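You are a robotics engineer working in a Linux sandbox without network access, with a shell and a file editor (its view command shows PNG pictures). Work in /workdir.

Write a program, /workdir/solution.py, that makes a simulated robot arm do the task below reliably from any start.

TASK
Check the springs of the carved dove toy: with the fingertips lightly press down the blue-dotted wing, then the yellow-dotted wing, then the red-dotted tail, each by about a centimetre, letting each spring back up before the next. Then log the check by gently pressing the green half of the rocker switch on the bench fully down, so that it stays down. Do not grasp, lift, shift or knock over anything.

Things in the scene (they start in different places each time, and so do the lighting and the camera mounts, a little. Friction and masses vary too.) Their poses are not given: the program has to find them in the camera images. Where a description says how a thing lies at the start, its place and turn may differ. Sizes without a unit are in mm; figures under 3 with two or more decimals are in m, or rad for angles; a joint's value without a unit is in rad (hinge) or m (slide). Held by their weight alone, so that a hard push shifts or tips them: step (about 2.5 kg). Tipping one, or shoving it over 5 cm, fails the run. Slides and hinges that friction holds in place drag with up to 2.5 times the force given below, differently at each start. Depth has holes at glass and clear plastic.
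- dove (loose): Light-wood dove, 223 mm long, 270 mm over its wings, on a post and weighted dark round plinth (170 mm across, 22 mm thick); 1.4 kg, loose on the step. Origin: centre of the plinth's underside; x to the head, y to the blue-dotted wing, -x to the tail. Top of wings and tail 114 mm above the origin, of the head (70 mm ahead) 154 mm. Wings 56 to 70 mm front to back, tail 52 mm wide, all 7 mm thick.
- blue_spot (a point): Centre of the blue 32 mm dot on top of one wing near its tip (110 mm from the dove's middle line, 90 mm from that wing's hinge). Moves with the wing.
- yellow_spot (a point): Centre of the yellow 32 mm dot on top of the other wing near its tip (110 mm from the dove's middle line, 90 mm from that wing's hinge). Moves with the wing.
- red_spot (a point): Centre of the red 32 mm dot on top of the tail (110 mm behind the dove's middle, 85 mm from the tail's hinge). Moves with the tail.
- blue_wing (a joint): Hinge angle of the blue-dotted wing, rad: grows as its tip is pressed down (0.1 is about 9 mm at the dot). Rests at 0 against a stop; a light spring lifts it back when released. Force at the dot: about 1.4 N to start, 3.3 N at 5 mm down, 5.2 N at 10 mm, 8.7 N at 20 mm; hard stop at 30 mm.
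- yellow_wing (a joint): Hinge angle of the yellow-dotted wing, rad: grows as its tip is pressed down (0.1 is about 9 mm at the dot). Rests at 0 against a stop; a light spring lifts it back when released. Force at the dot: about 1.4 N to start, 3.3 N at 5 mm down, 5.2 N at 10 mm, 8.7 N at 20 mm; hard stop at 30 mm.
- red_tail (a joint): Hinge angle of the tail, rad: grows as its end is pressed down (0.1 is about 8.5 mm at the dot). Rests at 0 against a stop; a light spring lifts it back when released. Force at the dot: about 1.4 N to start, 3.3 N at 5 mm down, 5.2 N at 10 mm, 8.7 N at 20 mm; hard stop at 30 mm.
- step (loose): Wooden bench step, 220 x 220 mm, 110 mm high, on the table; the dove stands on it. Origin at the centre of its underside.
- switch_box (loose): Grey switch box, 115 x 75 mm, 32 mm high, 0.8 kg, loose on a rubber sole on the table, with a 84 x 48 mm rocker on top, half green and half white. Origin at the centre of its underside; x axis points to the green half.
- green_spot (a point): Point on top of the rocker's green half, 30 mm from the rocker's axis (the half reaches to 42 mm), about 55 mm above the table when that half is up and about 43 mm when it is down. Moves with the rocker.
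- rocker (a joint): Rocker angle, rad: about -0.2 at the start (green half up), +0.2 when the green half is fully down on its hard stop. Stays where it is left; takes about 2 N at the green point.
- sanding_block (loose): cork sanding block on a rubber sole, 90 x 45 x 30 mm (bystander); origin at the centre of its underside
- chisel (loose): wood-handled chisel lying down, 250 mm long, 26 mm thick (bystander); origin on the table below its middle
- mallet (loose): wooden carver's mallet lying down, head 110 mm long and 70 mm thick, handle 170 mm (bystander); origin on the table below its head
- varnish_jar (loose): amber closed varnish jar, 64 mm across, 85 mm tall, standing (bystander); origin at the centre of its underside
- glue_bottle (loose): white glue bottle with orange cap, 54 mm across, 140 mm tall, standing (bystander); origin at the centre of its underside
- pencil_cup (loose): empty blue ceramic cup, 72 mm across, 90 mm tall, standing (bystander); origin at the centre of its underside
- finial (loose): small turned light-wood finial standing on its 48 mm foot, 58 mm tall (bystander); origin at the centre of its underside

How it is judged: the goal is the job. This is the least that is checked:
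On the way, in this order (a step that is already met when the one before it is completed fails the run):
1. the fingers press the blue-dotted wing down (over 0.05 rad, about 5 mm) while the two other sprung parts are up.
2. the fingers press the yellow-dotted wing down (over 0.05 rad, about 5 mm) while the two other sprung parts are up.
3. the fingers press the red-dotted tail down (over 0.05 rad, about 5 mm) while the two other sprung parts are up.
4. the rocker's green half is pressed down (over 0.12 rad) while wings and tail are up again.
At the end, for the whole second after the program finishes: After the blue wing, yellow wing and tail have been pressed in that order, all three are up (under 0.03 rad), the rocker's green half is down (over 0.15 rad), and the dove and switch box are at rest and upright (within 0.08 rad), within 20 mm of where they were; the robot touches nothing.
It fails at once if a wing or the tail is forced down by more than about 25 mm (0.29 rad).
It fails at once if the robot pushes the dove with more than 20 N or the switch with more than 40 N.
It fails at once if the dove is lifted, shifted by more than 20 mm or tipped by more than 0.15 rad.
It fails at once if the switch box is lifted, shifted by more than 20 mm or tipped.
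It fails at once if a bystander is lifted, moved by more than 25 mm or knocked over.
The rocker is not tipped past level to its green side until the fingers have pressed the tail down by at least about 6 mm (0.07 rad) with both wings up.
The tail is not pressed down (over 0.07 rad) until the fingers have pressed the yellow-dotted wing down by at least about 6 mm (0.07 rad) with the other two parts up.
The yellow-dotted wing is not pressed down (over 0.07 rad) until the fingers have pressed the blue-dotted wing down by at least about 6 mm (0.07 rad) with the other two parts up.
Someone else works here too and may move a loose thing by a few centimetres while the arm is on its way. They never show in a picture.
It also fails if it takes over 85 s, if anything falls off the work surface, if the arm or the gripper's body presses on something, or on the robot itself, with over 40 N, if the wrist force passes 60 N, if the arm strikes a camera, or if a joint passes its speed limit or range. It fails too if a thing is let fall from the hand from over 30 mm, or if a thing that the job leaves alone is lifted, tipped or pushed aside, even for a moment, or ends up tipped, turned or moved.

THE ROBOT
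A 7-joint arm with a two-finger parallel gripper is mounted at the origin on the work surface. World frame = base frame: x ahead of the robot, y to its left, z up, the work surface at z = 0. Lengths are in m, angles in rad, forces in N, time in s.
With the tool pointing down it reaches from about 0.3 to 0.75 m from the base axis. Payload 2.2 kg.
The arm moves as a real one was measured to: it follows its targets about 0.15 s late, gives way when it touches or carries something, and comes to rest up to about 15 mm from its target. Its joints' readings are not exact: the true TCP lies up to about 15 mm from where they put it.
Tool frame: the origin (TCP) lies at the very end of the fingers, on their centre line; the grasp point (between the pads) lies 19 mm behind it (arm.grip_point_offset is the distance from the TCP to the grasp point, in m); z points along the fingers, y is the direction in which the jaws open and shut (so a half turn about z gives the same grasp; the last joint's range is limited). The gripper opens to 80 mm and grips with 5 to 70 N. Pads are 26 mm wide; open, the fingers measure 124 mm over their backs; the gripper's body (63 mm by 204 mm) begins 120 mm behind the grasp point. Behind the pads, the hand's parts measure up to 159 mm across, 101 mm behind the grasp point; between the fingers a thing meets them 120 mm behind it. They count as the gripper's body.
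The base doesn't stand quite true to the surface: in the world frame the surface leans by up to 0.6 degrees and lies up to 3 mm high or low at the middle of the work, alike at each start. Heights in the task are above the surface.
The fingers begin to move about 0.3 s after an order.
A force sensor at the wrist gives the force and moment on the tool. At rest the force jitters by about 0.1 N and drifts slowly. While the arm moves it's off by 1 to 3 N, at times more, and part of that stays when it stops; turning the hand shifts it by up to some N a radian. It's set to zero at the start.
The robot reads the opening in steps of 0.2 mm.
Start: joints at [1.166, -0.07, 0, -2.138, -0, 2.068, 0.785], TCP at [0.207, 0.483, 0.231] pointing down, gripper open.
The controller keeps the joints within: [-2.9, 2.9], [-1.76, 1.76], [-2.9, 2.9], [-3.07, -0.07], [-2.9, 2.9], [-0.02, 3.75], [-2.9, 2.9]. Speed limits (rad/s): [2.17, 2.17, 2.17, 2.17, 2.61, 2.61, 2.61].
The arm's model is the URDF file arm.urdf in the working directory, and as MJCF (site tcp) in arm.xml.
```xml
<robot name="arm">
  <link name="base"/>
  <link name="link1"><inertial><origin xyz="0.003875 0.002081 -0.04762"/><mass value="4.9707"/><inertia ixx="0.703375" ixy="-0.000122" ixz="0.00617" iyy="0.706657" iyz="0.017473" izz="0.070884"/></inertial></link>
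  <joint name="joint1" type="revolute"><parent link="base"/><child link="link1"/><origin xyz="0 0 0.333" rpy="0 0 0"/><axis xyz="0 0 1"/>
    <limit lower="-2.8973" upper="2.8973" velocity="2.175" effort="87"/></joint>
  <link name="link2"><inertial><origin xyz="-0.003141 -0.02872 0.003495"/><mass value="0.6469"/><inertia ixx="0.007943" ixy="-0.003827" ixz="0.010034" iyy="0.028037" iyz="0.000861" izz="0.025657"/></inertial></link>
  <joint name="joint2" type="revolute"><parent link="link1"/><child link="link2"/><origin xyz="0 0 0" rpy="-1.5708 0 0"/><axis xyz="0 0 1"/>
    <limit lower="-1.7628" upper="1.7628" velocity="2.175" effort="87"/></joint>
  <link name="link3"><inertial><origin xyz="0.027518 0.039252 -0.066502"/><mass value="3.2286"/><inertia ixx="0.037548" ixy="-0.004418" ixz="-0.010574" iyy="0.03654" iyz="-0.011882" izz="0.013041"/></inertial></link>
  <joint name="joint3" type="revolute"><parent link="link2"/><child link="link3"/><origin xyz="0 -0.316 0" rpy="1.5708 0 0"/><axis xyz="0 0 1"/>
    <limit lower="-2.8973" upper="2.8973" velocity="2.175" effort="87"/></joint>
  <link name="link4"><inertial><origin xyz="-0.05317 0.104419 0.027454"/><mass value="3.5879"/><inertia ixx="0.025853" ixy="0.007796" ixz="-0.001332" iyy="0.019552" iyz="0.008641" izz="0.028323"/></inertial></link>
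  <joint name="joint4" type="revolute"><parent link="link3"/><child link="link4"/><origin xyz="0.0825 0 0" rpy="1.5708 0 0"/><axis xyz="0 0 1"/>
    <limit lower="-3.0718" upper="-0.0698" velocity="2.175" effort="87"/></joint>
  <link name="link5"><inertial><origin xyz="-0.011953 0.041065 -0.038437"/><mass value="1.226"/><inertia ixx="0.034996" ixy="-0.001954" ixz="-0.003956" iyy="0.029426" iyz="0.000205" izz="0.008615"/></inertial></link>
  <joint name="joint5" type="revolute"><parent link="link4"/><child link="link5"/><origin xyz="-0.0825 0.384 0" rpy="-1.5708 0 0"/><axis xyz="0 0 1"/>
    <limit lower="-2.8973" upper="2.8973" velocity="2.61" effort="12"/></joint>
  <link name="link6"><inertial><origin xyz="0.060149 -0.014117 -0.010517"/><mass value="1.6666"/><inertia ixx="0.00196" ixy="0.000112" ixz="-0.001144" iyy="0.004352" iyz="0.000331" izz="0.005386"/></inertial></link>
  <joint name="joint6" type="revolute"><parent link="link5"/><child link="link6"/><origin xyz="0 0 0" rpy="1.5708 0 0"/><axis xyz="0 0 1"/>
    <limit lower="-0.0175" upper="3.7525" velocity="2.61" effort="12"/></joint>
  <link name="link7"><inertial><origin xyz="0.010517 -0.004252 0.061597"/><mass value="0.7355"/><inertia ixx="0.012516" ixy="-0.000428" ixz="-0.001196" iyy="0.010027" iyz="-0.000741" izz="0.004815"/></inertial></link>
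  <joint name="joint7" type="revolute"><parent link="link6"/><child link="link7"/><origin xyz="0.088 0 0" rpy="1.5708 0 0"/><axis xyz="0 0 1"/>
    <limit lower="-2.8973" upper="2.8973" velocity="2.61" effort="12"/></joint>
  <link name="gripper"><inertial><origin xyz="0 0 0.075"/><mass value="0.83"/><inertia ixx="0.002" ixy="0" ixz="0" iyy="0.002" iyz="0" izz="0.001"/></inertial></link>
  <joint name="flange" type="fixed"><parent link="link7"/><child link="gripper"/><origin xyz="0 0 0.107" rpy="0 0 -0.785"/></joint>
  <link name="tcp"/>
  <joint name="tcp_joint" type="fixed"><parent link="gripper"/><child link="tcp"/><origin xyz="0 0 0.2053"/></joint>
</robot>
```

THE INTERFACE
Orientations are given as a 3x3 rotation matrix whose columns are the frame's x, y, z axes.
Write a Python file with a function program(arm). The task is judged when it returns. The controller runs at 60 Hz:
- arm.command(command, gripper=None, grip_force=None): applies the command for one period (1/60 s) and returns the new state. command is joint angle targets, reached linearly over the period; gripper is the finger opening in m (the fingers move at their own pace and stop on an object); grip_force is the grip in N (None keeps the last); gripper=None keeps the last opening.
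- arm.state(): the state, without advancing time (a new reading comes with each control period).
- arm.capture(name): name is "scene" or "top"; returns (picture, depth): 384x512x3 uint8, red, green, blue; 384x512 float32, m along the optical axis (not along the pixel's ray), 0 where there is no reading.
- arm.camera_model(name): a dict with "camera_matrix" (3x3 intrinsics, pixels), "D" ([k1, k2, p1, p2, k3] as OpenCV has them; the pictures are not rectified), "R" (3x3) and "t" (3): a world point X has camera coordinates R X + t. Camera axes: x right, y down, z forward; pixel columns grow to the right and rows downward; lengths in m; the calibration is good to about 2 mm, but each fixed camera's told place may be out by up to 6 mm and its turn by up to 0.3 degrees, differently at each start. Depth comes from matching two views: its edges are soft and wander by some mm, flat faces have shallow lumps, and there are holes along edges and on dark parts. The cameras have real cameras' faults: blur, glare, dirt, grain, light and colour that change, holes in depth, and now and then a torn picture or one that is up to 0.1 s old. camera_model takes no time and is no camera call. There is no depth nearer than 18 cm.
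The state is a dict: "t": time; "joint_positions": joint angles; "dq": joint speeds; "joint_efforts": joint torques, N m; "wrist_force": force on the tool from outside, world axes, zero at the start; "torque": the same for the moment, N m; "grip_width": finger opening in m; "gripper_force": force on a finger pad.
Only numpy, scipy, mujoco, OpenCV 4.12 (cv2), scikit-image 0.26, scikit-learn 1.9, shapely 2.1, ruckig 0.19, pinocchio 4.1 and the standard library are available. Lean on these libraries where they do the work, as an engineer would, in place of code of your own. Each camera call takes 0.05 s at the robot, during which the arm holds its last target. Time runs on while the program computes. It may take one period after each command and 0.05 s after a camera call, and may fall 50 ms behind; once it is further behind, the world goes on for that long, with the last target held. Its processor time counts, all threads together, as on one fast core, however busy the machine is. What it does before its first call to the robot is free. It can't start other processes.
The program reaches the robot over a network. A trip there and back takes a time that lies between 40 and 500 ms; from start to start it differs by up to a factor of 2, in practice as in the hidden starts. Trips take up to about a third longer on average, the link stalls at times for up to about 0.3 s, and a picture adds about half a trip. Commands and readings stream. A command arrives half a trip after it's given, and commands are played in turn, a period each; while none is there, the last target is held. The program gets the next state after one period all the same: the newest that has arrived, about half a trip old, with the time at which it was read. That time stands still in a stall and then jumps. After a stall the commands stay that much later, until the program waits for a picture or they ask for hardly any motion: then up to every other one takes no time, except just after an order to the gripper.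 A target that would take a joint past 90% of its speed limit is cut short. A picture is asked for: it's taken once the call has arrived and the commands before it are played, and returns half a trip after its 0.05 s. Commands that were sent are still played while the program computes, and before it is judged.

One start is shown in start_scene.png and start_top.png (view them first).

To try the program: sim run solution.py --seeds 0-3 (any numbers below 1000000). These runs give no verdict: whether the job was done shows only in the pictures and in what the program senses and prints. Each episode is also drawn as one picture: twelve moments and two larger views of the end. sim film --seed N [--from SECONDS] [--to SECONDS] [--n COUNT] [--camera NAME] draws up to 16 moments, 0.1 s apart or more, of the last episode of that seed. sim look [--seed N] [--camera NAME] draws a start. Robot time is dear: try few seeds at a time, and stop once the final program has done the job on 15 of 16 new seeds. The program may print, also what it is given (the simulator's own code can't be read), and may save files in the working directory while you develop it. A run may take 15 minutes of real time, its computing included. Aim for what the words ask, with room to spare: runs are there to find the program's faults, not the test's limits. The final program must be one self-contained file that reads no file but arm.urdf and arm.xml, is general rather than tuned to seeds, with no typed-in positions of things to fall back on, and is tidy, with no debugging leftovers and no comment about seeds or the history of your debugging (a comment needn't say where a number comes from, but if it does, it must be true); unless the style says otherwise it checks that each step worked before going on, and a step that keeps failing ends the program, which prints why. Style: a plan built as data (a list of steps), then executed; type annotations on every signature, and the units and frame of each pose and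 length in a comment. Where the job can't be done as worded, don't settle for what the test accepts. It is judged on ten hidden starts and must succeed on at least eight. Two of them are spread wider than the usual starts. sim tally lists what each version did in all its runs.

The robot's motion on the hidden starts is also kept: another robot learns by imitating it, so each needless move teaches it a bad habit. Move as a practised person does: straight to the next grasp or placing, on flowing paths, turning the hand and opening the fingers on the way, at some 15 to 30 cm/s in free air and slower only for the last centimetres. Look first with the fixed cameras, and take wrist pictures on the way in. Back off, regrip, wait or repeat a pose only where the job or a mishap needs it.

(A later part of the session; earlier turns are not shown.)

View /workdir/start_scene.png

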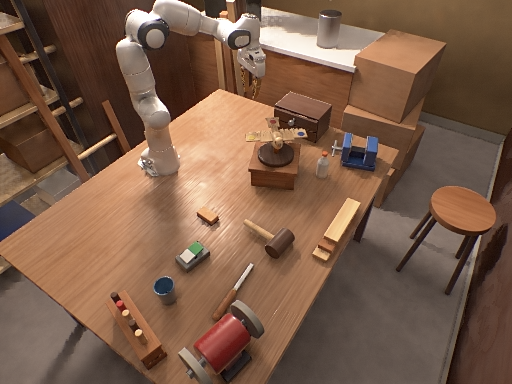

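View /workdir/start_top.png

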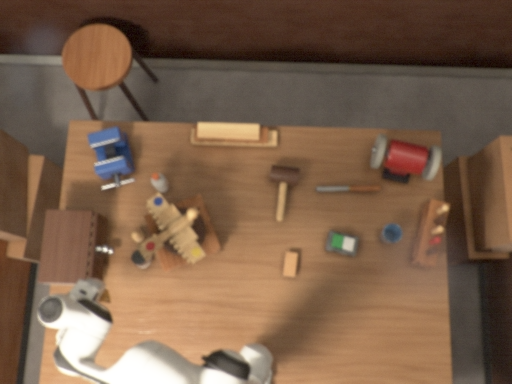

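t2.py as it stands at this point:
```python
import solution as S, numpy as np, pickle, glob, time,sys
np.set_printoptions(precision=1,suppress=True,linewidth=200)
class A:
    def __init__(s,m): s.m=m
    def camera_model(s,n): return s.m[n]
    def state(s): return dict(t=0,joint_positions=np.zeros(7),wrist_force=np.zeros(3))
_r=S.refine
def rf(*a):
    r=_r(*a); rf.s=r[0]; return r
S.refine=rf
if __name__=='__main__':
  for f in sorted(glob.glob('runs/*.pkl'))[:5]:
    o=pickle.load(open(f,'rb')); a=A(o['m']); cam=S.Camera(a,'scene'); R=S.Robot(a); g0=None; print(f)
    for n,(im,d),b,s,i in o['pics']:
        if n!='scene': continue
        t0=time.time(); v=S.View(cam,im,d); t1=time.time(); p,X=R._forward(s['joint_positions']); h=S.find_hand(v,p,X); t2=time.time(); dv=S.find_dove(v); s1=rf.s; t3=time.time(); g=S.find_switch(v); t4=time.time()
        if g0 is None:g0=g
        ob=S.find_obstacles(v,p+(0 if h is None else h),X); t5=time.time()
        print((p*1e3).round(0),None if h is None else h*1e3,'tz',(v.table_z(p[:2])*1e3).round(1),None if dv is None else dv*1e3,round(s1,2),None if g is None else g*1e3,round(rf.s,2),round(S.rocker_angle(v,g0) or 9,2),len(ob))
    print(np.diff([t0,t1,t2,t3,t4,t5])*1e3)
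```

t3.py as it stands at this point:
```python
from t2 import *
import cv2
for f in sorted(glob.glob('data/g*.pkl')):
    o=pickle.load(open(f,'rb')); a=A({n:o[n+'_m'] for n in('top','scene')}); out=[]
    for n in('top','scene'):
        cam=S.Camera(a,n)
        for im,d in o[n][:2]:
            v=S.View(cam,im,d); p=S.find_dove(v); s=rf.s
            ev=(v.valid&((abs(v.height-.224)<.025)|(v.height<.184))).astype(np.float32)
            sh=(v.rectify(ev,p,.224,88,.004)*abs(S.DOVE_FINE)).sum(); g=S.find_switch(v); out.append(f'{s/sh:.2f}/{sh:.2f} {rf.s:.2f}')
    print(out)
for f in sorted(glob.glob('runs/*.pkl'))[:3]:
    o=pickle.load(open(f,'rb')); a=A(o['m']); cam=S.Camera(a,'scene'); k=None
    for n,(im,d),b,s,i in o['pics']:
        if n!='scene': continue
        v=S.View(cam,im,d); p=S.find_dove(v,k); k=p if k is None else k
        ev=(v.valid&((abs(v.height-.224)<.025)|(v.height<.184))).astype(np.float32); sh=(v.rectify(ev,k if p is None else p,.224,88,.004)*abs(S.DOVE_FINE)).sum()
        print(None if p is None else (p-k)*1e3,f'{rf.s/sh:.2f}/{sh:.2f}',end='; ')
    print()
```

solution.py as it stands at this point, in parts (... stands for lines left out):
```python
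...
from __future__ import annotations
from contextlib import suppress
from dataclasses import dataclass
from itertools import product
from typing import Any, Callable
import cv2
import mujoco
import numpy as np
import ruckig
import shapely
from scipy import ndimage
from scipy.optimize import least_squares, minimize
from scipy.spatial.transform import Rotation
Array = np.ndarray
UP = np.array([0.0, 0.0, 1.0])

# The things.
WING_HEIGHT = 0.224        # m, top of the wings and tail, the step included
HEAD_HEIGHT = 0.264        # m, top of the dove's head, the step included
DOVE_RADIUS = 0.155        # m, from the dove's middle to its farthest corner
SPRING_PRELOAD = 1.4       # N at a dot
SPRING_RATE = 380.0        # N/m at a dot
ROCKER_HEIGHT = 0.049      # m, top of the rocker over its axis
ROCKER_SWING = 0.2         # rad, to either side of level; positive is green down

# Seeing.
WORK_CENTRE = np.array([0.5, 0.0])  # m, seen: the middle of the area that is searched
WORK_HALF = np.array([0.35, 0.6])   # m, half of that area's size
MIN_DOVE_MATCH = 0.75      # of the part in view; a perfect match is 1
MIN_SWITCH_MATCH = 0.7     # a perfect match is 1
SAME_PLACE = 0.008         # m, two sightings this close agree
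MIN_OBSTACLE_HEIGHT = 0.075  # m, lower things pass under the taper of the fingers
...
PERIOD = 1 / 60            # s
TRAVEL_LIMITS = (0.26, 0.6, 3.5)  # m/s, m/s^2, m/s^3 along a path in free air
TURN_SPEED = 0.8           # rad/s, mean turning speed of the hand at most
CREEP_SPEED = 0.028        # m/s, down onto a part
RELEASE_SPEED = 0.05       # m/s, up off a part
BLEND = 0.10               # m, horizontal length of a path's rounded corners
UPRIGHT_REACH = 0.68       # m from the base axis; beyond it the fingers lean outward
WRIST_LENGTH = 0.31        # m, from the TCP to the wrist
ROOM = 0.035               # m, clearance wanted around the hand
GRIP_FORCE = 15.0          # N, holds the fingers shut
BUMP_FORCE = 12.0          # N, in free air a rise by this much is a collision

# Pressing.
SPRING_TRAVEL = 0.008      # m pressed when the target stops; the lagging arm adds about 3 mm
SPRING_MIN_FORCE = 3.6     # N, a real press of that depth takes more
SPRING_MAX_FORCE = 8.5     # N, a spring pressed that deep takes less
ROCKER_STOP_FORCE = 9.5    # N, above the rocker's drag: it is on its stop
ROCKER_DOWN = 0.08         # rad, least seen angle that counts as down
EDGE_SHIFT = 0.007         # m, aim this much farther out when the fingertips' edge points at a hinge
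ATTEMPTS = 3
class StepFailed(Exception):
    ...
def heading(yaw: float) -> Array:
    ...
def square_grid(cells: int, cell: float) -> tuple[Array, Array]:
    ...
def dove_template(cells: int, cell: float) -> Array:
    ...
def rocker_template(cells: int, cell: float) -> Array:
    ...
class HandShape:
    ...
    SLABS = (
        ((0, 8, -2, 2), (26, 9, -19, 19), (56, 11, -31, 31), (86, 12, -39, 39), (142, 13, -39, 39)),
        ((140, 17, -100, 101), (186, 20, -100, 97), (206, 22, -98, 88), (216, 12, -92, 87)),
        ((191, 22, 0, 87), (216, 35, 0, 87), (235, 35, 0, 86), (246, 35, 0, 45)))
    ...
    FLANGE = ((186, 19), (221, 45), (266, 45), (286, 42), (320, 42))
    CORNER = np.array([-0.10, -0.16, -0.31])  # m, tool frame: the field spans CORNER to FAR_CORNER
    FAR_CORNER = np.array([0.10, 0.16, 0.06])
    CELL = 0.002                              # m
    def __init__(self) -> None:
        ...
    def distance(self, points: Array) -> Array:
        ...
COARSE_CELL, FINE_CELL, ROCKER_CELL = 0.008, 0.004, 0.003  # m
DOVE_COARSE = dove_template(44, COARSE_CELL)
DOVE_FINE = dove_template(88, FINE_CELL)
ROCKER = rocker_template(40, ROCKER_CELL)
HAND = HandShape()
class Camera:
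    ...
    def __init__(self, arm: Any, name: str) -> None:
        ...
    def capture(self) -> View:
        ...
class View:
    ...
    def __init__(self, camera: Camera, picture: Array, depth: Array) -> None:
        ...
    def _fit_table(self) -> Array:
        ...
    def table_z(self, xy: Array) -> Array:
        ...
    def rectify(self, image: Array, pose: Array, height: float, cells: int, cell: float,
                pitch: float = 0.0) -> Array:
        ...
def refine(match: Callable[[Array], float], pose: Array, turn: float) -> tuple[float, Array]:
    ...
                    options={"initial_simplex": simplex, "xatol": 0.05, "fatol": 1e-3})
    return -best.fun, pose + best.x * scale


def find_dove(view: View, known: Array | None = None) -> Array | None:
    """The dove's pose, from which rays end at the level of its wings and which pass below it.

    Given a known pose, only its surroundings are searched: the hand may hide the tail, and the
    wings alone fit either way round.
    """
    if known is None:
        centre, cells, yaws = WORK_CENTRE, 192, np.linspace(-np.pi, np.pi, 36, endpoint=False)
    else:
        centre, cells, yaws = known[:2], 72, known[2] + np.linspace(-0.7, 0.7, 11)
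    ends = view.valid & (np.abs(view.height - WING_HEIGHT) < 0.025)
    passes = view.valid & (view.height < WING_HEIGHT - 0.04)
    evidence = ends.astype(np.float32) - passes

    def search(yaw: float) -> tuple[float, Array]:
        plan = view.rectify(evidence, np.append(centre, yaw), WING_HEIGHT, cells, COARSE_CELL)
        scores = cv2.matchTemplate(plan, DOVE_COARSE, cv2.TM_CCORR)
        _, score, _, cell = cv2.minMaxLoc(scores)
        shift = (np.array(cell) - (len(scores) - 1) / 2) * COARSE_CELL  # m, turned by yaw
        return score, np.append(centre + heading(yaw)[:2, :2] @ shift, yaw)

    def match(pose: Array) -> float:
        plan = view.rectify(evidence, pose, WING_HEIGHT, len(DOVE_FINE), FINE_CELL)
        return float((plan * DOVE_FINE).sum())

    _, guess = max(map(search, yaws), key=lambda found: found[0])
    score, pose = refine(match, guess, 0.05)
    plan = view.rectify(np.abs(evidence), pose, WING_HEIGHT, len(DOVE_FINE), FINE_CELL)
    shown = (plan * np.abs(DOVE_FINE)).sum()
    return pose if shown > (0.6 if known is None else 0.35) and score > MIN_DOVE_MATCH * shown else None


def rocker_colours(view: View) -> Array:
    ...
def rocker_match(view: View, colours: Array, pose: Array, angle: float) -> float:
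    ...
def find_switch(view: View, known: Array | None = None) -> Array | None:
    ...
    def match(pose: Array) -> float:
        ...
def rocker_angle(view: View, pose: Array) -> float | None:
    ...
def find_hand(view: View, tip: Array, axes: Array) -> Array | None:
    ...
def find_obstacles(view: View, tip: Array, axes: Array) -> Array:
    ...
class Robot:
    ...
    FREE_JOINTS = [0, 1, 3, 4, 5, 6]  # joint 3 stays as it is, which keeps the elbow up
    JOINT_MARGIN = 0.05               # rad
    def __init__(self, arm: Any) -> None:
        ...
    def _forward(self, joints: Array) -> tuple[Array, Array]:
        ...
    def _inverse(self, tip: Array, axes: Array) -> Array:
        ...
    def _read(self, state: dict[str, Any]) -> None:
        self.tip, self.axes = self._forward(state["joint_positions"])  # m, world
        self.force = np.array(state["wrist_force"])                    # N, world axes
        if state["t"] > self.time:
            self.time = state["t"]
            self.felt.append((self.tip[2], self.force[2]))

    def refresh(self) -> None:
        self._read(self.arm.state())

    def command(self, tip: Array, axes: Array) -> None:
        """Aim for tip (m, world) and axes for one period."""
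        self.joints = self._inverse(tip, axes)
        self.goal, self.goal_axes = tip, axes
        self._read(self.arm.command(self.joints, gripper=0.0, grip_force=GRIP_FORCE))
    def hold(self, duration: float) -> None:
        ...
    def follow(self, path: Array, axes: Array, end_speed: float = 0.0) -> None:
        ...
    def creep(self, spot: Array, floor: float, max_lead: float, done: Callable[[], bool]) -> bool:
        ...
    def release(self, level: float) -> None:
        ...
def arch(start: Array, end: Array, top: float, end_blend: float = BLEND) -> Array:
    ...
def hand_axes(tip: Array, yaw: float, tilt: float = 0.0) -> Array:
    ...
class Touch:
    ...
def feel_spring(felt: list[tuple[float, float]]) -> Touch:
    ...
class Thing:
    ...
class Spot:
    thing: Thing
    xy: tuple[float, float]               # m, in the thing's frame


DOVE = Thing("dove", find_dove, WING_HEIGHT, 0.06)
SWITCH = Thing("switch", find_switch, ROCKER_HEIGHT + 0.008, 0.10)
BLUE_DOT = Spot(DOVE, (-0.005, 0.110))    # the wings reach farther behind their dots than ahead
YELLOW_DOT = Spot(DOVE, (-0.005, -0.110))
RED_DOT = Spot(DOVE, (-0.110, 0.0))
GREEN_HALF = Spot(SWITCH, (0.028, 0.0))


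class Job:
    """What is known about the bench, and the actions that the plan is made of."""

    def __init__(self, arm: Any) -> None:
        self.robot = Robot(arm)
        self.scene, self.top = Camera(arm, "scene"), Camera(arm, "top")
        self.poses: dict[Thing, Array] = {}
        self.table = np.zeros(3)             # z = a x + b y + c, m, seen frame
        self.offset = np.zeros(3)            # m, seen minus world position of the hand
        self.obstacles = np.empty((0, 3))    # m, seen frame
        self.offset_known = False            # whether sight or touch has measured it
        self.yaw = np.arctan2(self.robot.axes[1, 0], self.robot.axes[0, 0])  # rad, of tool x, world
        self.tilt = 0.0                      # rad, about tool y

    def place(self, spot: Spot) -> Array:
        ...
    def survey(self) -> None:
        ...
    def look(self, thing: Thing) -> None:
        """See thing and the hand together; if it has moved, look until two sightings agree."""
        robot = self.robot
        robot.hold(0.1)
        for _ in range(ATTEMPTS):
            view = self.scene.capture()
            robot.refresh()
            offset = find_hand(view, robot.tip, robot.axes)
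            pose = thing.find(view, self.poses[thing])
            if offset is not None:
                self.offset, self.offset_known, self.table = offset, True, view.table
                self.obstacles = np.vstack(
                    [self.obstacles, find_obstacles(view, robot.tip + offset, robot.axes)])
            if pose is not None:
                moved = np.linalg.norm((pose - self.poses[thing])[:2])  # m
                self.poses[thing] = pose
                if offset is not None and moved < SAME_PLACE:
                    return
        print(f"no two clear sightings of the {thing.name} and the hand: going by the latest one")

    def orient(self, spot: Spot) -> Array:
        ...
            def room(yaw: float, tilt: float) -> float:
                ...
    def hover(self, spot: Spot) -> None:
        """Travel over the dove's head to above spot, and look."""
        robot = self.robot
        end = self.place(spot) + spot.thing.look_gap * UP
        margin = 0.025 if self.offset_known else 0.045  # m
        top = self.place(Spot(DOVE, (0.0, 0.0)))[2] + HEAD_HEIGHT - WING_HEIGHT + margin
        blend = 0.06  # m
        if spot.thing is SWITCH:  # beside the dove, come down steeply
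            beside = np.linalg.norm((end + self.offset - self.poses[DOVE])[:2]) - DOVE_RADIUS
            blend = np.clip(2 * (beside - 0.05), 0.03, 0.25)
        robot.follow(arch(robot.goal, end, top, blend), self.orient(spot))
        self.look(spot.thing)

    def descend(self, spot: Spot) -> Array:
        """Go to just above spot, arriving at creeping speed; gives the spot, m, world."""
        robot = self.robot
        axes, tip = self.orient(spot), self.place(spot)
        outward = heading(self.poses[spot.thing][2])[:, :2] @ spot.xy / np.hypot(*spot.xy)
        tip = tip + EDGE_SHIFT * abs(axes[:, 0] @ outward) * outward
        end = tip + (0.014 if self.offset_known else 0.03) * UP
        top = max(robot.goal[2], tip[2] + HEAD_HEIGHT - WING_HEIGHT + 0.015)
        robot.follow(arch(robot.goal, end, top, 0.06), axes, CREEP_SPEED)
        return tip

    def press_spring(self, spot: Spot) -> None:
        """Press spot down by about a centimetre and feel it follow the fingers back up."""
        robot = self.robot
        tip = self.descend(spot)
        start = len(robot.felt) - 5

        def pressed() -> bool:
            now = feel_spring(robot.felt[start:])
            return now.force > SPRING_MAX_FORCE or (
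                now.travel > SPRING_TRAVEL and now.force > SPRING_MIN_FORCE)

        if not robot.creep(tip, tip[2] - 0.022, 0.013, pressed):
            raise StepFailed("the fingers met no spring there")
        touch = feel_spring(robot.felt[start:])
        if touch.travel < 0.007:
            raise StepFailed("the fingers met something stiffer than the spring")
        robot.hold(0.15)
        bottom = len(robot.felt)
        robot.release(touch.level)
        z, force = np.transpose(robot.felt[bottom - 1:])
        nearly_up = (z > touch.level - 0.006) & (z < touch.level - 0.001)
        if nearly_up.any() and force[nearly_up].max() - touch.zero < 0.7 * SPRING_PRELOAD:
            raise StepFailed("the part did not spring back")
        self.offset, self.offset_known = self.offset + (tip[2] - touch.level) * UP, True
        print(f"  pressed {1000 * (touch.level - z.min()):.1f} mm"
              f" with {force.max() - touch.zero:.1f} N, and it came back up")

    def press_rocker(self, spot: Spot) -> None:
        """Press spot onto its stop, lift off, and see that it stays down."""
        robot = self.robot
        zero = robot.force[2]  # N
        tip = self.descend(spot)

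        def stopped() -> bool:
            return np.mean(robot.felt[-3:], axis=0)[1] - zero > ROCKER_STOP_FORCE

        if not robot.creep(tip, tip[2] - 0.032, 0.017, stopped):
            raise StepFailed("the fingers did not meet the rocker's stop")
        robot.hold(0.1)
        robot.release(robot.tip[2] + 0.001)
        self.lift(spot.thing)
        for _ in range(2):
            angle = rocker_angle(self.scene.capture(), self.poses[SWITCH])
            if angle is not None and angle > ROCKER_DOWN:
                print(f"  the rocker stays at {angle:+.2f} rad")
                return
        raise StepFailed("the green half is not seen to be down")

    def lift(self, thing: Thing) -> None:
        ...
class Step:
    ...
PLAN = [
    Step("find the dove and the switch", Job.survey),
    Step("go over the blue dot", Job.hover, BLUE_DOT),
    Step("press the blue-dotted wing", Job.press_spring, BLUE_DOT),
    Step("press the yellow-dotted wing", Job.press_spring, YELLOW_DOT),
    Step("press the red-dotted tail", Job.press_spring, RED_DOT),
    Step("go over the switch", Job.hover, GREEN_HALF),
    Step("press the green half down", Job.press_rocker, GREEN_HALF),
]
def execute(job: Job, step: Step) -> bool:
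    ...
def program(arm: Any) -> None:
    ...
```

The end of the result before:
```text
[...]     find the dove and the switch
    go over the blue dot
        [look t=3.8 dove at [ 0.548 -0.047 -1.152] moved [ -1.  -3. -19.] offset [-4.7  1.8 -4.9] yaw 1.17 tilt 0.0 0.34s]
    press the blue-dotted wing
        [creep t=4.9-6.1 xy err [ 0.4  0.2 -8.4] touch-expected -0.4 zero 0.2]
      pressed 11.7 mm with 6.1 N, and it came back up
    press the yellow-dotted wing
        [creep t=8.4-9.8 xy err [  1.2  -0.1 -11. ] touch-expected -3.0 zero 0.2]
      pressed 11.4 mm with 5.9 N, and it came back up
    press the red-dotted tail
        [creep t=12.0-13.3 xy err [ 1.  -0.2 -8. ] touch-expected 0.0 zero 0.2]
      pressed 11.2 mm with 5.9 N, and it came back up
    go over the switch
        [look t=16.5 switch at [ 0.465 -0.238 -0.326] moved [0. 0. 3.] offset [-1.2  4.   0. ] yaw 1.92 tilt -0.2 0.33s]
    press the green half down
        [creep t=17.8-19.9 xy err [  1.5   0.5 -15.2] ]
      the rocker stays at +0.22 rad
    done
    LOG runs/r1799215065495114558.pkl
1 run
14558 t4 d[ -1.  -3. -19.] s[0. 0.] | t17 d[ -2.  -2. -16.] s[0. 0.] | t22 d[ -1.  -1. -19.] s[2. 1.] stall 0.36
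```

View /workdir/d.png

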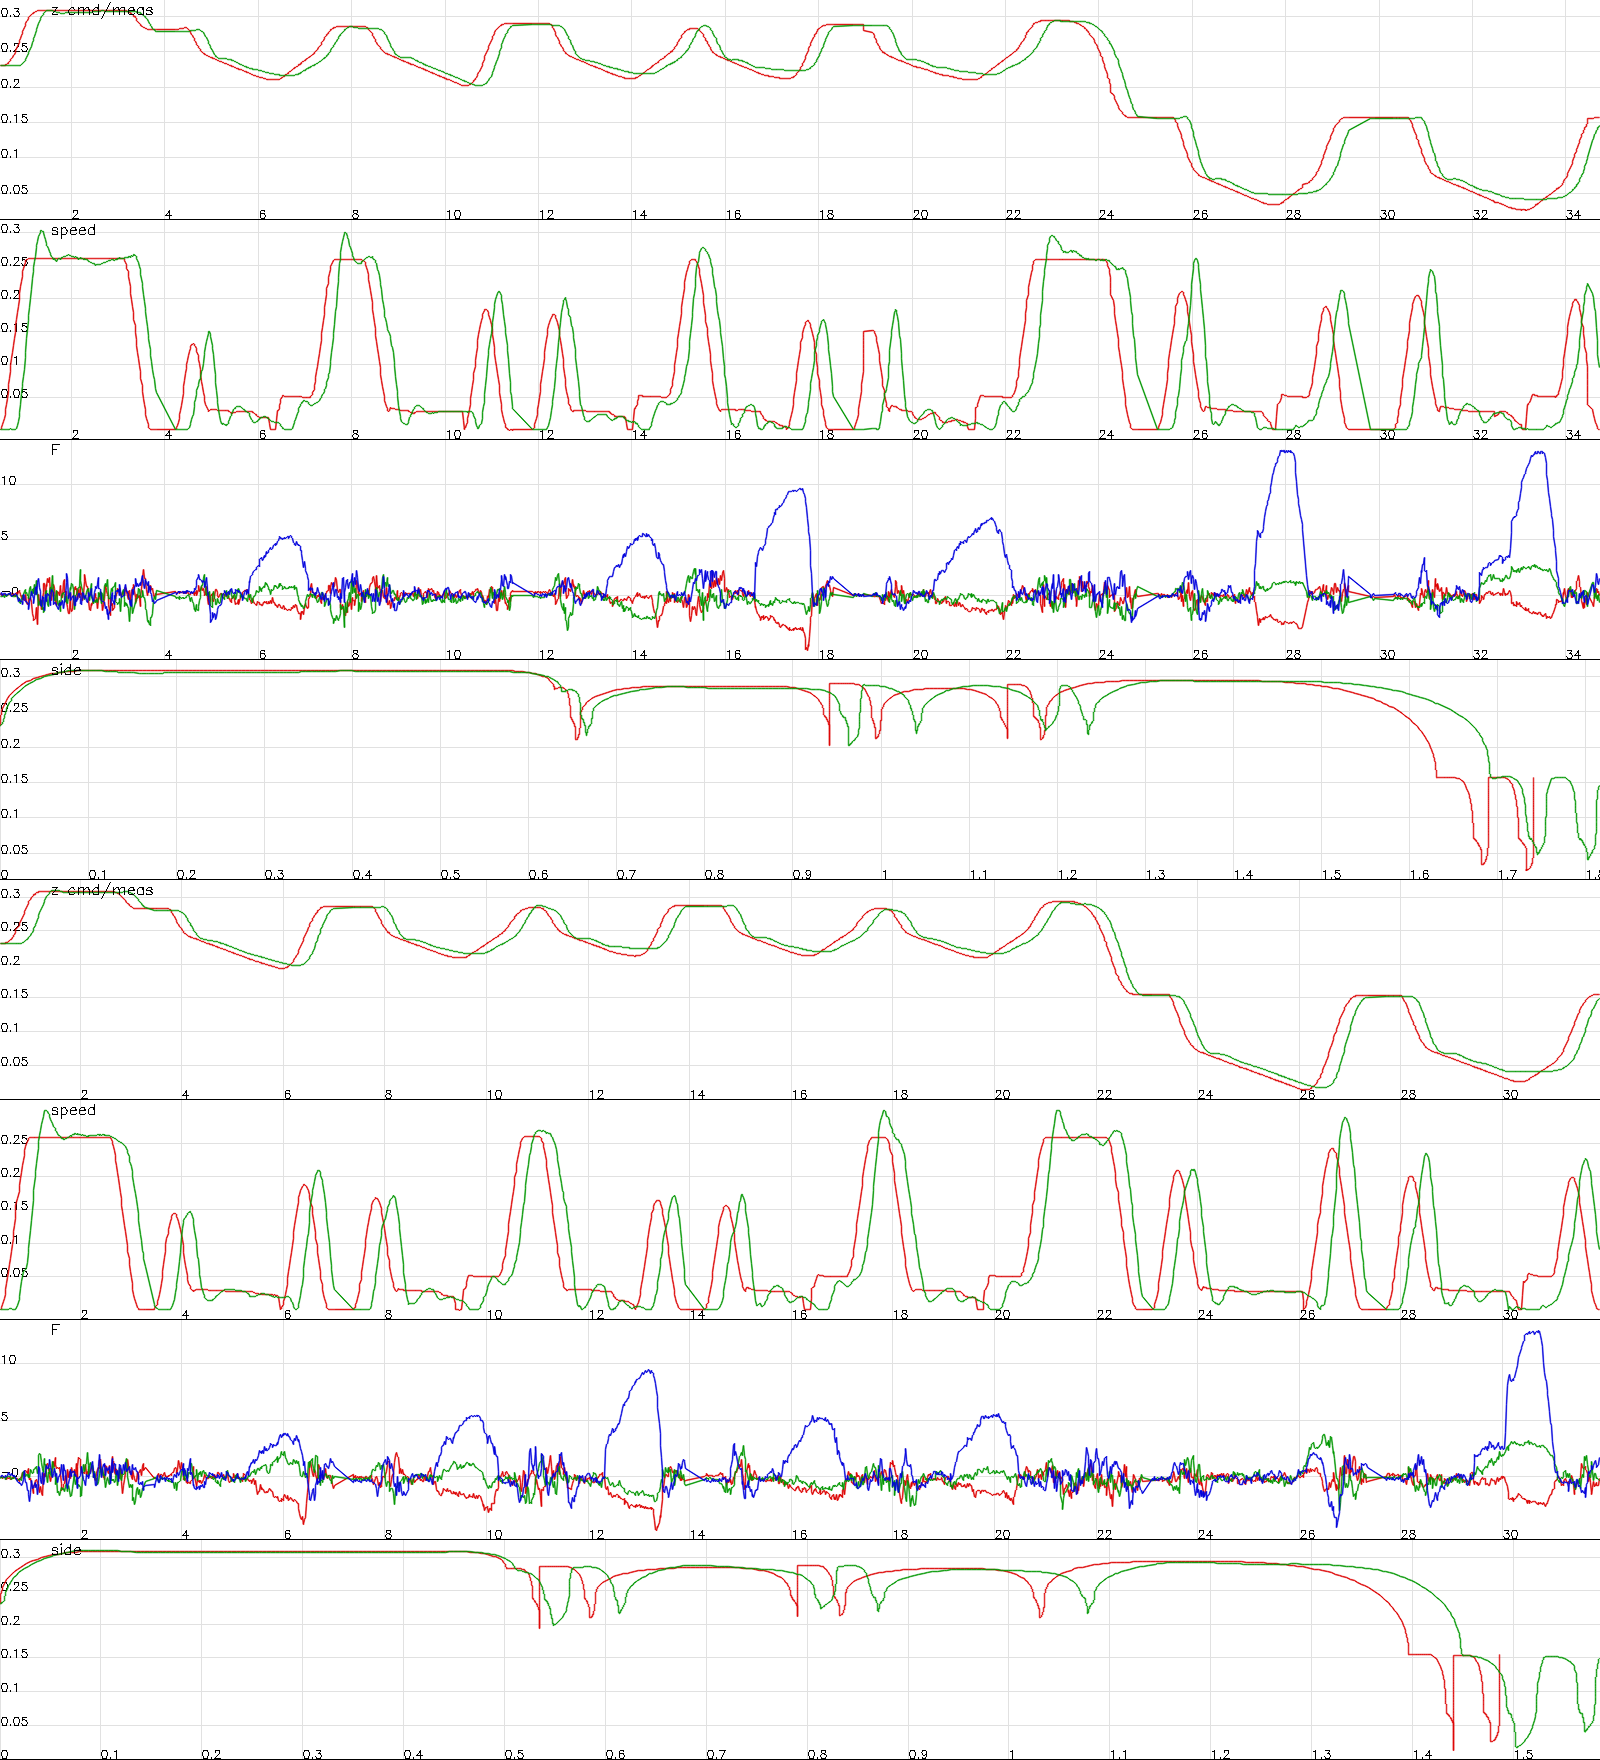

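```bash
cd /workdir; cat > t4.py <<'E'
from t2 import *
for f in sorted(glob.glob('data/g*.pkl')):
    o=pickle.load(open(f,'rb')); a=A({n:o[n+'_m'] for n in('top','scene')}); out=[]
    for n in('top','scene'):
        cam=S.Camera(a,n); v=S.View(cam,*o[n][0]); p=S.find_dove(v); s=rf.s; q=S.find_dove(v,p+[0,0,np.pi]); s2=rf.s
        bl=v.picture[...,2]-v.picture[...,0]
        c=[v.rectify(bl,np.r_[p[:2]+S.heading(p[2])[:2,1]*y,0],.224,5,.004).mean() for y in(.11,-.11)]
        out.append(f'{s:.2f} flip {s2:.2f} {q is not None} blue {c[0]-c[1]:.0f}')
    print(out)
E
python t4.py
```

```text
['0.83 flip 0.72 True blue 145', '0.78 flip 0.65 True blue 133']
['0.84 flip 0.72 True blue 182', '0.74 flip 0.62 True blue 159']
['0.83 flip 0.70 True blue 174', '0.78 flip 0.66 True blue 170']
['0.83 flip 0.71 True blue 176', '0.81 flip 0.69 True blue 168']
['0.85 flip 0.71 True blue 175', '0.81 flip 0.64 True blue 183']
['0.85 flip 0.71 True blue 194', '0.71 flip 0.58 True blue 203']
['0.85 flip 0.73 True blue 181', '0.78 flip 0.66 True blue 81']
['0.85 flip 0.72 True blue 176', '0.81 flip 0.71 True blue 163']
['0.85 flip 0.72 True blue 169', '0.73 flip 0.62 True blue 42']
['0.85 flip 0.71 True blue 191', '0.82 flip 0.69 True blue 123']
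['0.84 flip 0.72 True blue 191', '0.82 flip 0.73 True blue 130']
['0.83 flip 0.71 True blue 109', '0.82 flip 0.69 True blue 191']
['0.82 flip 0.71 True blue 188', '0.75 flip 0.59 True blue 200']
['0.84 flip 0.72 True blue 172', '0.78 flip 0.66 True blue 178']
```

```bash
cd /workdir; python - <<'E'
s=open('solution.py').read()
def rep(a,b):
    global s
    assert s.count(a)==1,a
    s=s.replace(a,b)
rep('''    Given a known pose, only its surroundings are searched: the hand may hide the tail, and the
    wings alone fit either way round.
''','''    The wings alone fit either way round, so the dots' colours must agree. Given a known pose,
    only its surroundings are searched instead, as the hand may hide the dots and the tail.
''')
rep('''    _, guess = max(map(search, yaws), key=lambda found: found[0])
    score, pose = refine(match, guess, 0.05)
''','''    def dots_swapped(pose: Array) -> bool:
        to_blue = DOT_RADIUS * heading(pose[2])[:, 1]  # m
        blue, yellow = (view.rectify(blueness, dot, WING_HEIGHT, 5, FINE_CELL).mean()
                        for dot in (pose + to_blue, pose - to_blue))
        return blue < yellow - 8  # in glare both look the same

    guesses = [found for found in map(search, yaws) if known is not None or not dots_swapped(found[1])]
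    if not guesses:
        return None
    score, pose = refine(match, max(guesses, key=lambda found: found[0])[1], 0.05)
''')
rep("    evidence = ends.astype(np.float32) - passes\n","    evidence = ends.astype(np.float32) - passes\n    blueness = view.picture[..., 2] - view.picture[..., 0]\n")
rep("SPRING_PRELOAD = 1.4 ","DOT_RADIUS = 0.110         # m, from the dove's middle to each dot\nSPRING_PRELOAD = 1.4 ")
s=s.replace("DOT_RADIUS = 0.110         #","DOT_DISTANCE = 0.110       #").replace("DOT_RADIUS","DOT_DISTANCE")
rep('''BLUE_DOT = Spot(DOVE, (-0.005, 0.110))    # the wings reach farther behind their dots than ahead
YELLOW_DOT = Spot(DOVE, (-0.005, -0.110))
RED_DOT = Spot(DOVE, (-0.110, 0.0))''','''BLUE_DOT = Spot(DOVE, (-0.005, DOT_DISTANCE))  # the wings reach farther behind their dots than ahead
YELLOW_DOT = Spot(DOVE, (-0.005, -DOT_DISTANCE))
RED_DOT = Spot(DOVE, (-DOT_DISTANCE, 0.0))''')
rep("        robot.hold(0.1)\n        for _ in range(ATTEMPTS)","        robot.hold(0.15)\n        for _ in range(ATTEMPTS)")
rep("self.offset_known = False            # whether sight or touch has measured it","self.doubt = 0.016                   # m, extra margin in z until sight or touch gives the offset")
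rep("self.offset, self.offset_known, self.table = offset, True, view.table","self.offset, self.doubt, self.table = offset, 0.0, view.table")
rep('''        margin = 0.025 if self.offset_known else 0.045  # m
''','''        margin = 0.028 + self.doubt  # m
''')
rep("(0.014 if self.offset_known else 0.03) * UP","(CREEP_GAP + self.doubt) * UP")
rep("self.offset, self.offset_known = self.offset + (tip[2] - touch.level) * UP, True","self.offset, self.doubt = self.offset + (tip[2] - touch.level) * UP, 0.0")
rep("tip[2] - 0.022, 0.013, pressed","tip[2] - SPRING_FLOOR - self.doubt, SPRING_LEAD, pressed")
rep("tip[2] - 0.032, 0.017, stopped","tip[2] - ROCKER_FLOOR - self.doubt, ROCKER_LEAD, stopped")
rep("SPRING_TRAVEL = 0.008 ","""CREEP_GAP = 0.014          # m above a part, where creeping begins
SPRING_LEAD, ROCKER_LEAD = 0.013, 0.017    # m, how far the target may get ahead of the TCP
SPRING_FLOOR, ROCKER_FLOOR = 0.020, 0.026  # m below the part's top: the fingers have missed it
SPRING_TRAVEL = 0.008 """)
rep("if touch.travel < 0.007:","if touch.travel < SPRING_TRAVEL - 0.001:")
rep("return now.force > SPRING_MAX_FORCE or","return now.force > SPRING_MAX_FORCE or")
rep("top = max(robot.goal[2], tip[2] + HEAD_HEIGHT - WING_HEIGHT + 0.015)","top = max(robot.goal[2], tip[2] + HEAD_HEIGHT - WING_HEIGHT + 0.015)  # m, world")
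rep("axes, tip = self.orient(spot), self.place(spot)","axes, tip = self.orient(spot), self.place(spot)  # tip in m, world")
rep("end = self.place(spot) + spot.thing.look_gap * UP","end = self.place(spot) + spot.thing.look_gap * UP  # m, world")
rep("HEAD_HEIGHT - WING_HEIGHT + margin","HEAD_HEIGHT - WING_HEIGHT + margin  # m, world")
rep("self.poses[DOVE])[:2]) - DOVE_RADIUS","self.poses[DOVE])[:2]) - DOVE_RADIUS  # m")
rep("end = tip + (CREEP_GAP + self.doubt) * UP","end = tip + (CREEP_GAP + self.doubt) * UP  # m, world")
rep("self.poses: dict[Thing, Array] = {}","self.poses: dict[Thing, Array] = {}  # m, m, rad; seen frame")
rep("    def refresh(self) -> None:\n",'    def refresh(self) -> None:\n        """Take the newest reading without commanding."""\n')
open('solution.py','w').write(s)
E
python t3.py | head -14; sed -n '/^# -* the job/,$p' solution.py; awk 'length>105' solution.py
```

```text
['0.97/0.86 0.96', '0.98/0.84 0.96', '0.99/0.79 0.95', '0.97/0.78 0.94']
['0.97/0.87 0.95', '0.96/0.88 0.95', '0.99/0.75 0.96', '0.99/0.74 0.96']
['0.97/0.86 0.95', '0.97/0.87 0.96', '0.99/0.79 0.96', '0.97/0.83 0.96']
['0.97/0.86 0.95', '0.97/0.86 0.95', '0.99/0.82 0.94', '0.98/0.83 0.95']
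['0.98/0.86 0.95', '0.97/0.86 0.96', '0.97/0.83 0.95', '0.97/0.82 0.96']
['0.99/0.86 0.96', '0.98/0.87 0.96', '0.98/0.72 0.95', '0.99/0.73 0.95']
['0.97/0.88 0.95', '0.96/0.87 0.95', '0.98/0.80 0.93', '0.98/0.81 0.93']
['0.99/0.86 0.96', '0.99/0.86 0.95', '0.98/0.83 0.97', '0.97/0.83 0.97']
['0.97/0.88 0.95', '0.98/0.89 0.95', '0.99/0.74 0.89', '0.99/0.71 0.89']
['0.98/0.86 0.96', '0.98/0.86 0.96', '0.98/0.84 0.95', '0.99/0.83 0.95']
['0.98/0.85 0.96', '0.97/0.86 0.96', '0.97/0.84 0.96', '0.98/0.86 0.96']
['0.97/0.86 0.96', '0.95/0.86 0.97', '0.99/0.83 0.96', '0.98/0.84 0.96']
['0.97/0.84 0.97', '0.97/0.82 0.97', '0.98/0.76 0.96', '0.98/0.81 0.96']
['0.96/0.87 0.97', '0.97/0.85 0.97', '0.99/0.79 0.96', '0.97/0.82 0.96']
# ---------------------------------------------------------------------------------- the job

@dataclass(frozen=True)
class Thing:
    name: str
    find: Callable[..., Array | None]     # gives its pose in a view
    height: float                         # m, of the surface that is pressed
    look_gap: float                       # m, from that surface up to the fingertips during a look


@dataclass(frozen=True)
class Spot:
    thing: Thing
    xy: tuple[float, float]               # m, in the thing's frame


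DOVE = Thing("dove", find_dove, WING_HEIGHT, 0.06)
SWITCH = Thing("switch", find_switch, ROCKER_HEIGHT + 0.008, 0.10)
BLUE_DOT = Spot(DOVE, (-0.005, DOT_DISTANCE))  # the wings reach farther behind their dots than ahead
YELLOW_DOT = Spot(DOVE, (-0.005, -DOT_DISTANCE))
RED_DOT = Spot(DOVE, (-DOT_DISTANCE, 0.0))
GREEN_HALF = Spot(SWITCH, (0.028, 0.0))


class Job:
    """What is known about the bench, and the actions that the plan is made of."""

    def __init__(self, arm: Any) -> None:
        self.robot = Robot(arm)
        self.scene, self.top = Camera(arm, "scene"), Camera(arm, "top")
        self.poses: dict[Thing, Array] = {}  # m, m, rad; seen frame
        self.table = np.zeros(3)             # z = a x + b y + c, m, seen frame
        self.offset = np.zeros(3)            # m, seen minus world position of the hand
        self.obstacles = np.empty((0, 3))    # m, seen frame
        self.doubt = 0.016                   # m, extra margin in z until sight or touch gives the offset
        self.yaw = np.arctan2(self.robot.axes[1, 0], self.robot.axes[0, 0])  # rad, of tool x, world
        self.tilt = 0.0                      # rad, about tool y

    def place(self, spot: Spot) -> Array:
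        """Where the TCP touches spot; m, world."""
        pose = self.poses[spot.thing]
        xy = pose[:2] + heading(pose[2])[:2, :2] @ spot.xy
        return np.append(xy, self.table @ np.append(xy, 1.0) + spot.thing.height) - self.offset

    def survey(self) -> None:
        """Find both things; the top camera stands in for the scene camera where that fails."""
        scene, top = self.scene.capture(), self.top.capture()
        sightings = {thing: (thing.find(scene), thing.find(top)) for thing in (DOVE, SWITCH)}
        gaps = [a[:2] - b[:2] for a, b in sightings.values() if a is not None and b is not None]
        gap = np.mean(gaps, axis=0) if gaps else np.zeros(2)  # m, scene minus top camera
        for thing, (in_scene, in_top) in sightings.items():
            if in_scene is None and in_top is None:
                raise StepFailed(f"neither camera shows the {thing.name}")
            self.poses[thing] = in_scene if in_scene is not None else in_top + np.append(gap, 0.0)
        self.table = scene.table
        self.offset = scene.table_z(self.poses[DOVE][:2]) * UP
        top_shift = np.append(gap, scene.table_z(WORK_CENTRE) - top.table_z(WORK_CENTRE))
        hand = self.robot.tip, self.robot.axes
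        self.obstacles = np.vstack([find_obstacles(scene, *hand), find_obstacles(top, *hand) + top_shift])

    def look(self, thing: Thing) -> None:
        """See thing and the hand together; if it has moved, look until two sightings agree."""
        robot = self.robot
        robot.hold(0.15)
        for _ in range(ATTEMPTS):
            view = self.scene.capture()
            robot.refresh()
            offset = find_hand(view, robot.tip, robot.axes)
            pose = thing.find(view, self.poses[thing])
            if offset is not None:
                self.offset, self.doubt, self.table = offset, 0.0, view.table
                self.obstacles = np.vstack(
                    [self.obstacles, find_obstacles(view, robot.tip + offset, robot.axes)])
            if pose is not None:
                moved = np.linalg.norm((pose - self.poses[thing])[:2])  # m
                self.poses[thing] = pose
                if offset is not None and moved < SAME_PLACE:
                    return
        print(f"no two clear sightings of the {thing.name} and the hand: going by the latest one")

    def orient(self, spot: Spot) -> Array:
        """Tool axes for spot: the least turn of the hand that leaves room all the way down."""
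        tip = self.place(spot)
        if spot.thing is SWITCH:
            points = self.obstacles - self.offset - tip  # m, from the spot, world axes
            points = points[np.hypot(points[:, 0], points[:, 1]) < 0.2]
            swept = np.vstack([points - rise * UP for rise in np.arange(-0.018, 0.2, 0.05)])

            def room(yaw: float, tilt: float) -> float:
                gaps = HAND.distance(swept @ hand_axes(tip, yaw, tilt))  # m
                return np.partition(np.append(gaps, [ROOM] * 5), 4)[4]  # four may be stray points

            bearing = np.arctan2(tip[1], tip[0])
            options = sorted(product(self.yaw + np.linspace(-1.5, 1.5, 13), (0.0, -0.2, 0.2)),
                             key=lambda o: abs(o[0] - self.yaw) + 8 * abs(o[1] - self.tilt))
            best = -np.inf
            for yaw, tilt in options:
                if best < ROOM and -1.8 < yaw - bearing < 3.4:  # within the last joint's range
                    best, self.yaw, self.tilt = max((best, self.yaw, self.tilt),
                                                    (room(yaw, tilt), yaw, tilt), key=lambda o: o[0])
            if best < 0.003:
                raise StepFailed("there is no room for the hand at the switch")
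        return hand_axes(tip, self.yaw, self.tilt)

    def hover(self, spot: Spot) -> None:
        """Travel over the dove's head to above spot, and look."""
        robot = self.robot
        end = self.place(spot) + spot.thing.look_gap * UP  # m, world
        margin = 0.028 + self.doubt  # m
        top = self.place(Spot(DOVE, (0.0, 0.0)))[2] + HEAD_HEIGHT - WING_HEIGHT + margin  # m, world
        blend = 0.06  # m
        if spot.thing is SWITCH:  # beside the dove, come down steeply
            beside = np.linalg.norm((end + self.offset - self.poses[DOVE])[:2]) - DOVE_RADIUS  # m
            blend = np.clip(2 * (beside - 0.05), 0.03, 0.25)
        robot.follow(arch(robot.goal, end, top, blend), self.orient(spot))
        self.look(spot.thing)

    def descend(self, spot: Spot) -> Array:
        """Go to just above spot, arriving at creeping speed; gives the spot, m, world."""
        robot = self.robot
        axes, tip = self.orient(spot), self.place(spot)  # tip in m, world
        outward = heading(self.poses[spot.thing][2])[:, :2] @ spot.xy / np.hypot(*spot.xy)
        tip = tip + EDGE_SHIFT * abs(axes[:, 0] @ outward) * outward
        end = tip + (CREEP_GAP + self.doubt) * UP  # m, world
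        top = max(robot.goal[2], tip[2] + HEAD_HEIGHT - WING_HEIGHT + 0.015)  # m, world
        robot.follow(arch(robot.goal, end, top, 0.06), axes, CREEP_SPEED)
        return tip

    def press_spring(self, spot: Spot) -> None:
        """Press spot down by about a centimetre and feel it follow the fingers back up."""
        robot = self.robot
        tip = self.descend(spot)
        start = len(robot.felt) - 5

        def pressed() -> bool:
            now = feel_spring(robot.felt[start:])
            return now.force > SPRING_MAX_FORCE or (
                now.travel > SPRING_TRAVEL and now.force > SPRING_MIN_FORCE)

        if not robot.creep(tip, tip[2] - SPRING_FLOOR - self.doubt, SPRING_LEAD, pressed):
            raise StepFailed("the fingers met no spring there")
        touch = feel_spring(robot.felt[start:])
        if touch.travel < SPRING_TRAVEL - 0.001:
            raise StepFailed("the fingers met something stiffer than the spring")
        robot.hold(0.15)
        bottom = len(robot.felt)
        robot.release(touch.level)
        z, force = np.transpose(robot.felt[bottom - 1:])
        nearly_up = (z > touch.level - 0.006) & (z < touch.level - 0.001)
        if nearly_up.any() and force[nearly_up].max() - touch.zero < 0.7 * SPRING_PRELOAD:
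            raise StepFailed("the part did not spring back")
        self.offset, self.doubt = self.offset + (tip[2] - touch.level) * UP, 0.0
        print(f"  pressed {1000 * (touch.level - z.min()):.1f} mm"
              f" with {force.max() - touch.zero:.1f} N, and it came back up")

    def press_rocker(self, spot: Spot) -> None:
        """Press spot onto its stop, lift off, and see that it stays down."""
        robot = self.robot
        zero = robot.force[2]  # N
        tip = self.descend(spot)

        def stopped() -> bool:
            return np.mean(robot.felt[-3:], axis=0)[1] - zero > ROCKER_STOP_FORCE

        if not robot.creep(tip, tip[2] - ROCKER_FLOOR - self.doubt, ROCKER_LEAD, stopped):
            raise StepFailed("the fingers did not meet the rocker's stop")
        robot.hold(0.1)
        robot.release(robot.tip[2] + 0.001)
        self.lift(spot.thing)
        for _ in range(2):
            angle = rocker_angle(self.scene.capture(), self.poses[SWITCH])
            if angle is not None and angle > ROCKER_DOWN:
                print(f"  the rocker stays at {angle:+.2f} rad")
                return
        raise StepFailed("the green half is not seen to be down")

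    def lift(self, thing: Thing) -> None:
        """Rise straight up to the level from which thing is looked at."""
        robot = self.robot
        level = self.place(Spot(thing, (0.0, 0.0)))[2] + thing.look_gap  # m, world
        if robot.goal[2] < level - 0.005:
            robot.follow(np.array([robot.goal, np.append(robot.goal[:2], level)]), robot.goal_axes)


@dataclass(frozen=True)
class Step:
    name: str
    action: Callable[..., None]  # a method of Job
    spot: Spot | None = None


PLAN = [
    Step("find the dove and the switch", Job.survey),
    Step("go over the blue dot", Job.hover, BLUE_DOT),
    Step("press the blue-dotted wing", Job.press_spring, BLUE_DOT),
    Step("press the yellow-dotted wing", Job.press_spring, YELLOW_DOT),
    Step("press the red-dotted tail", Job.press_spring, RED_DOT),
    Step("go over the switch", Job.hover, GREEN_HALF),
    Step("press the green half down", Job.press_rocker, GREEN_HALF),
]


def execute(job: Job, step: Step) -> bool:
    """Do one step; after a failure, lift off, look again and retry. False if it keeps failing."""
    spots = [] if step.spot is None else [step.spot]
    for attempt in range(ATTEMPTS):
        try:
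            if attempt > 0 and step.spot is not None:
                job.look(step.spot.thing)
            step.action(job, *spots)
            return True
        except StepFailed as failure:
            print(f"  attempt {attempt + 1} failed: {failure}")
            if step.spot is not None:
                with suppress(StepFailed):
                    job.lift(step.spot.thing)
    return False


def program(arm: Any) -> None:
    cv2.setNumThreads(1)
    job = Job(arm)
    for step in PLAN:
        print(step.name)
        if not execute(job, step):
            print(f"stopped: could not {step.name} in {ATTEMPTS} attempts")
            return
    print("done")
        self.obstacles = np.vstack([find_obstacles(scene, *hand), find_obstacles(top, *hand) + top_shift])
```

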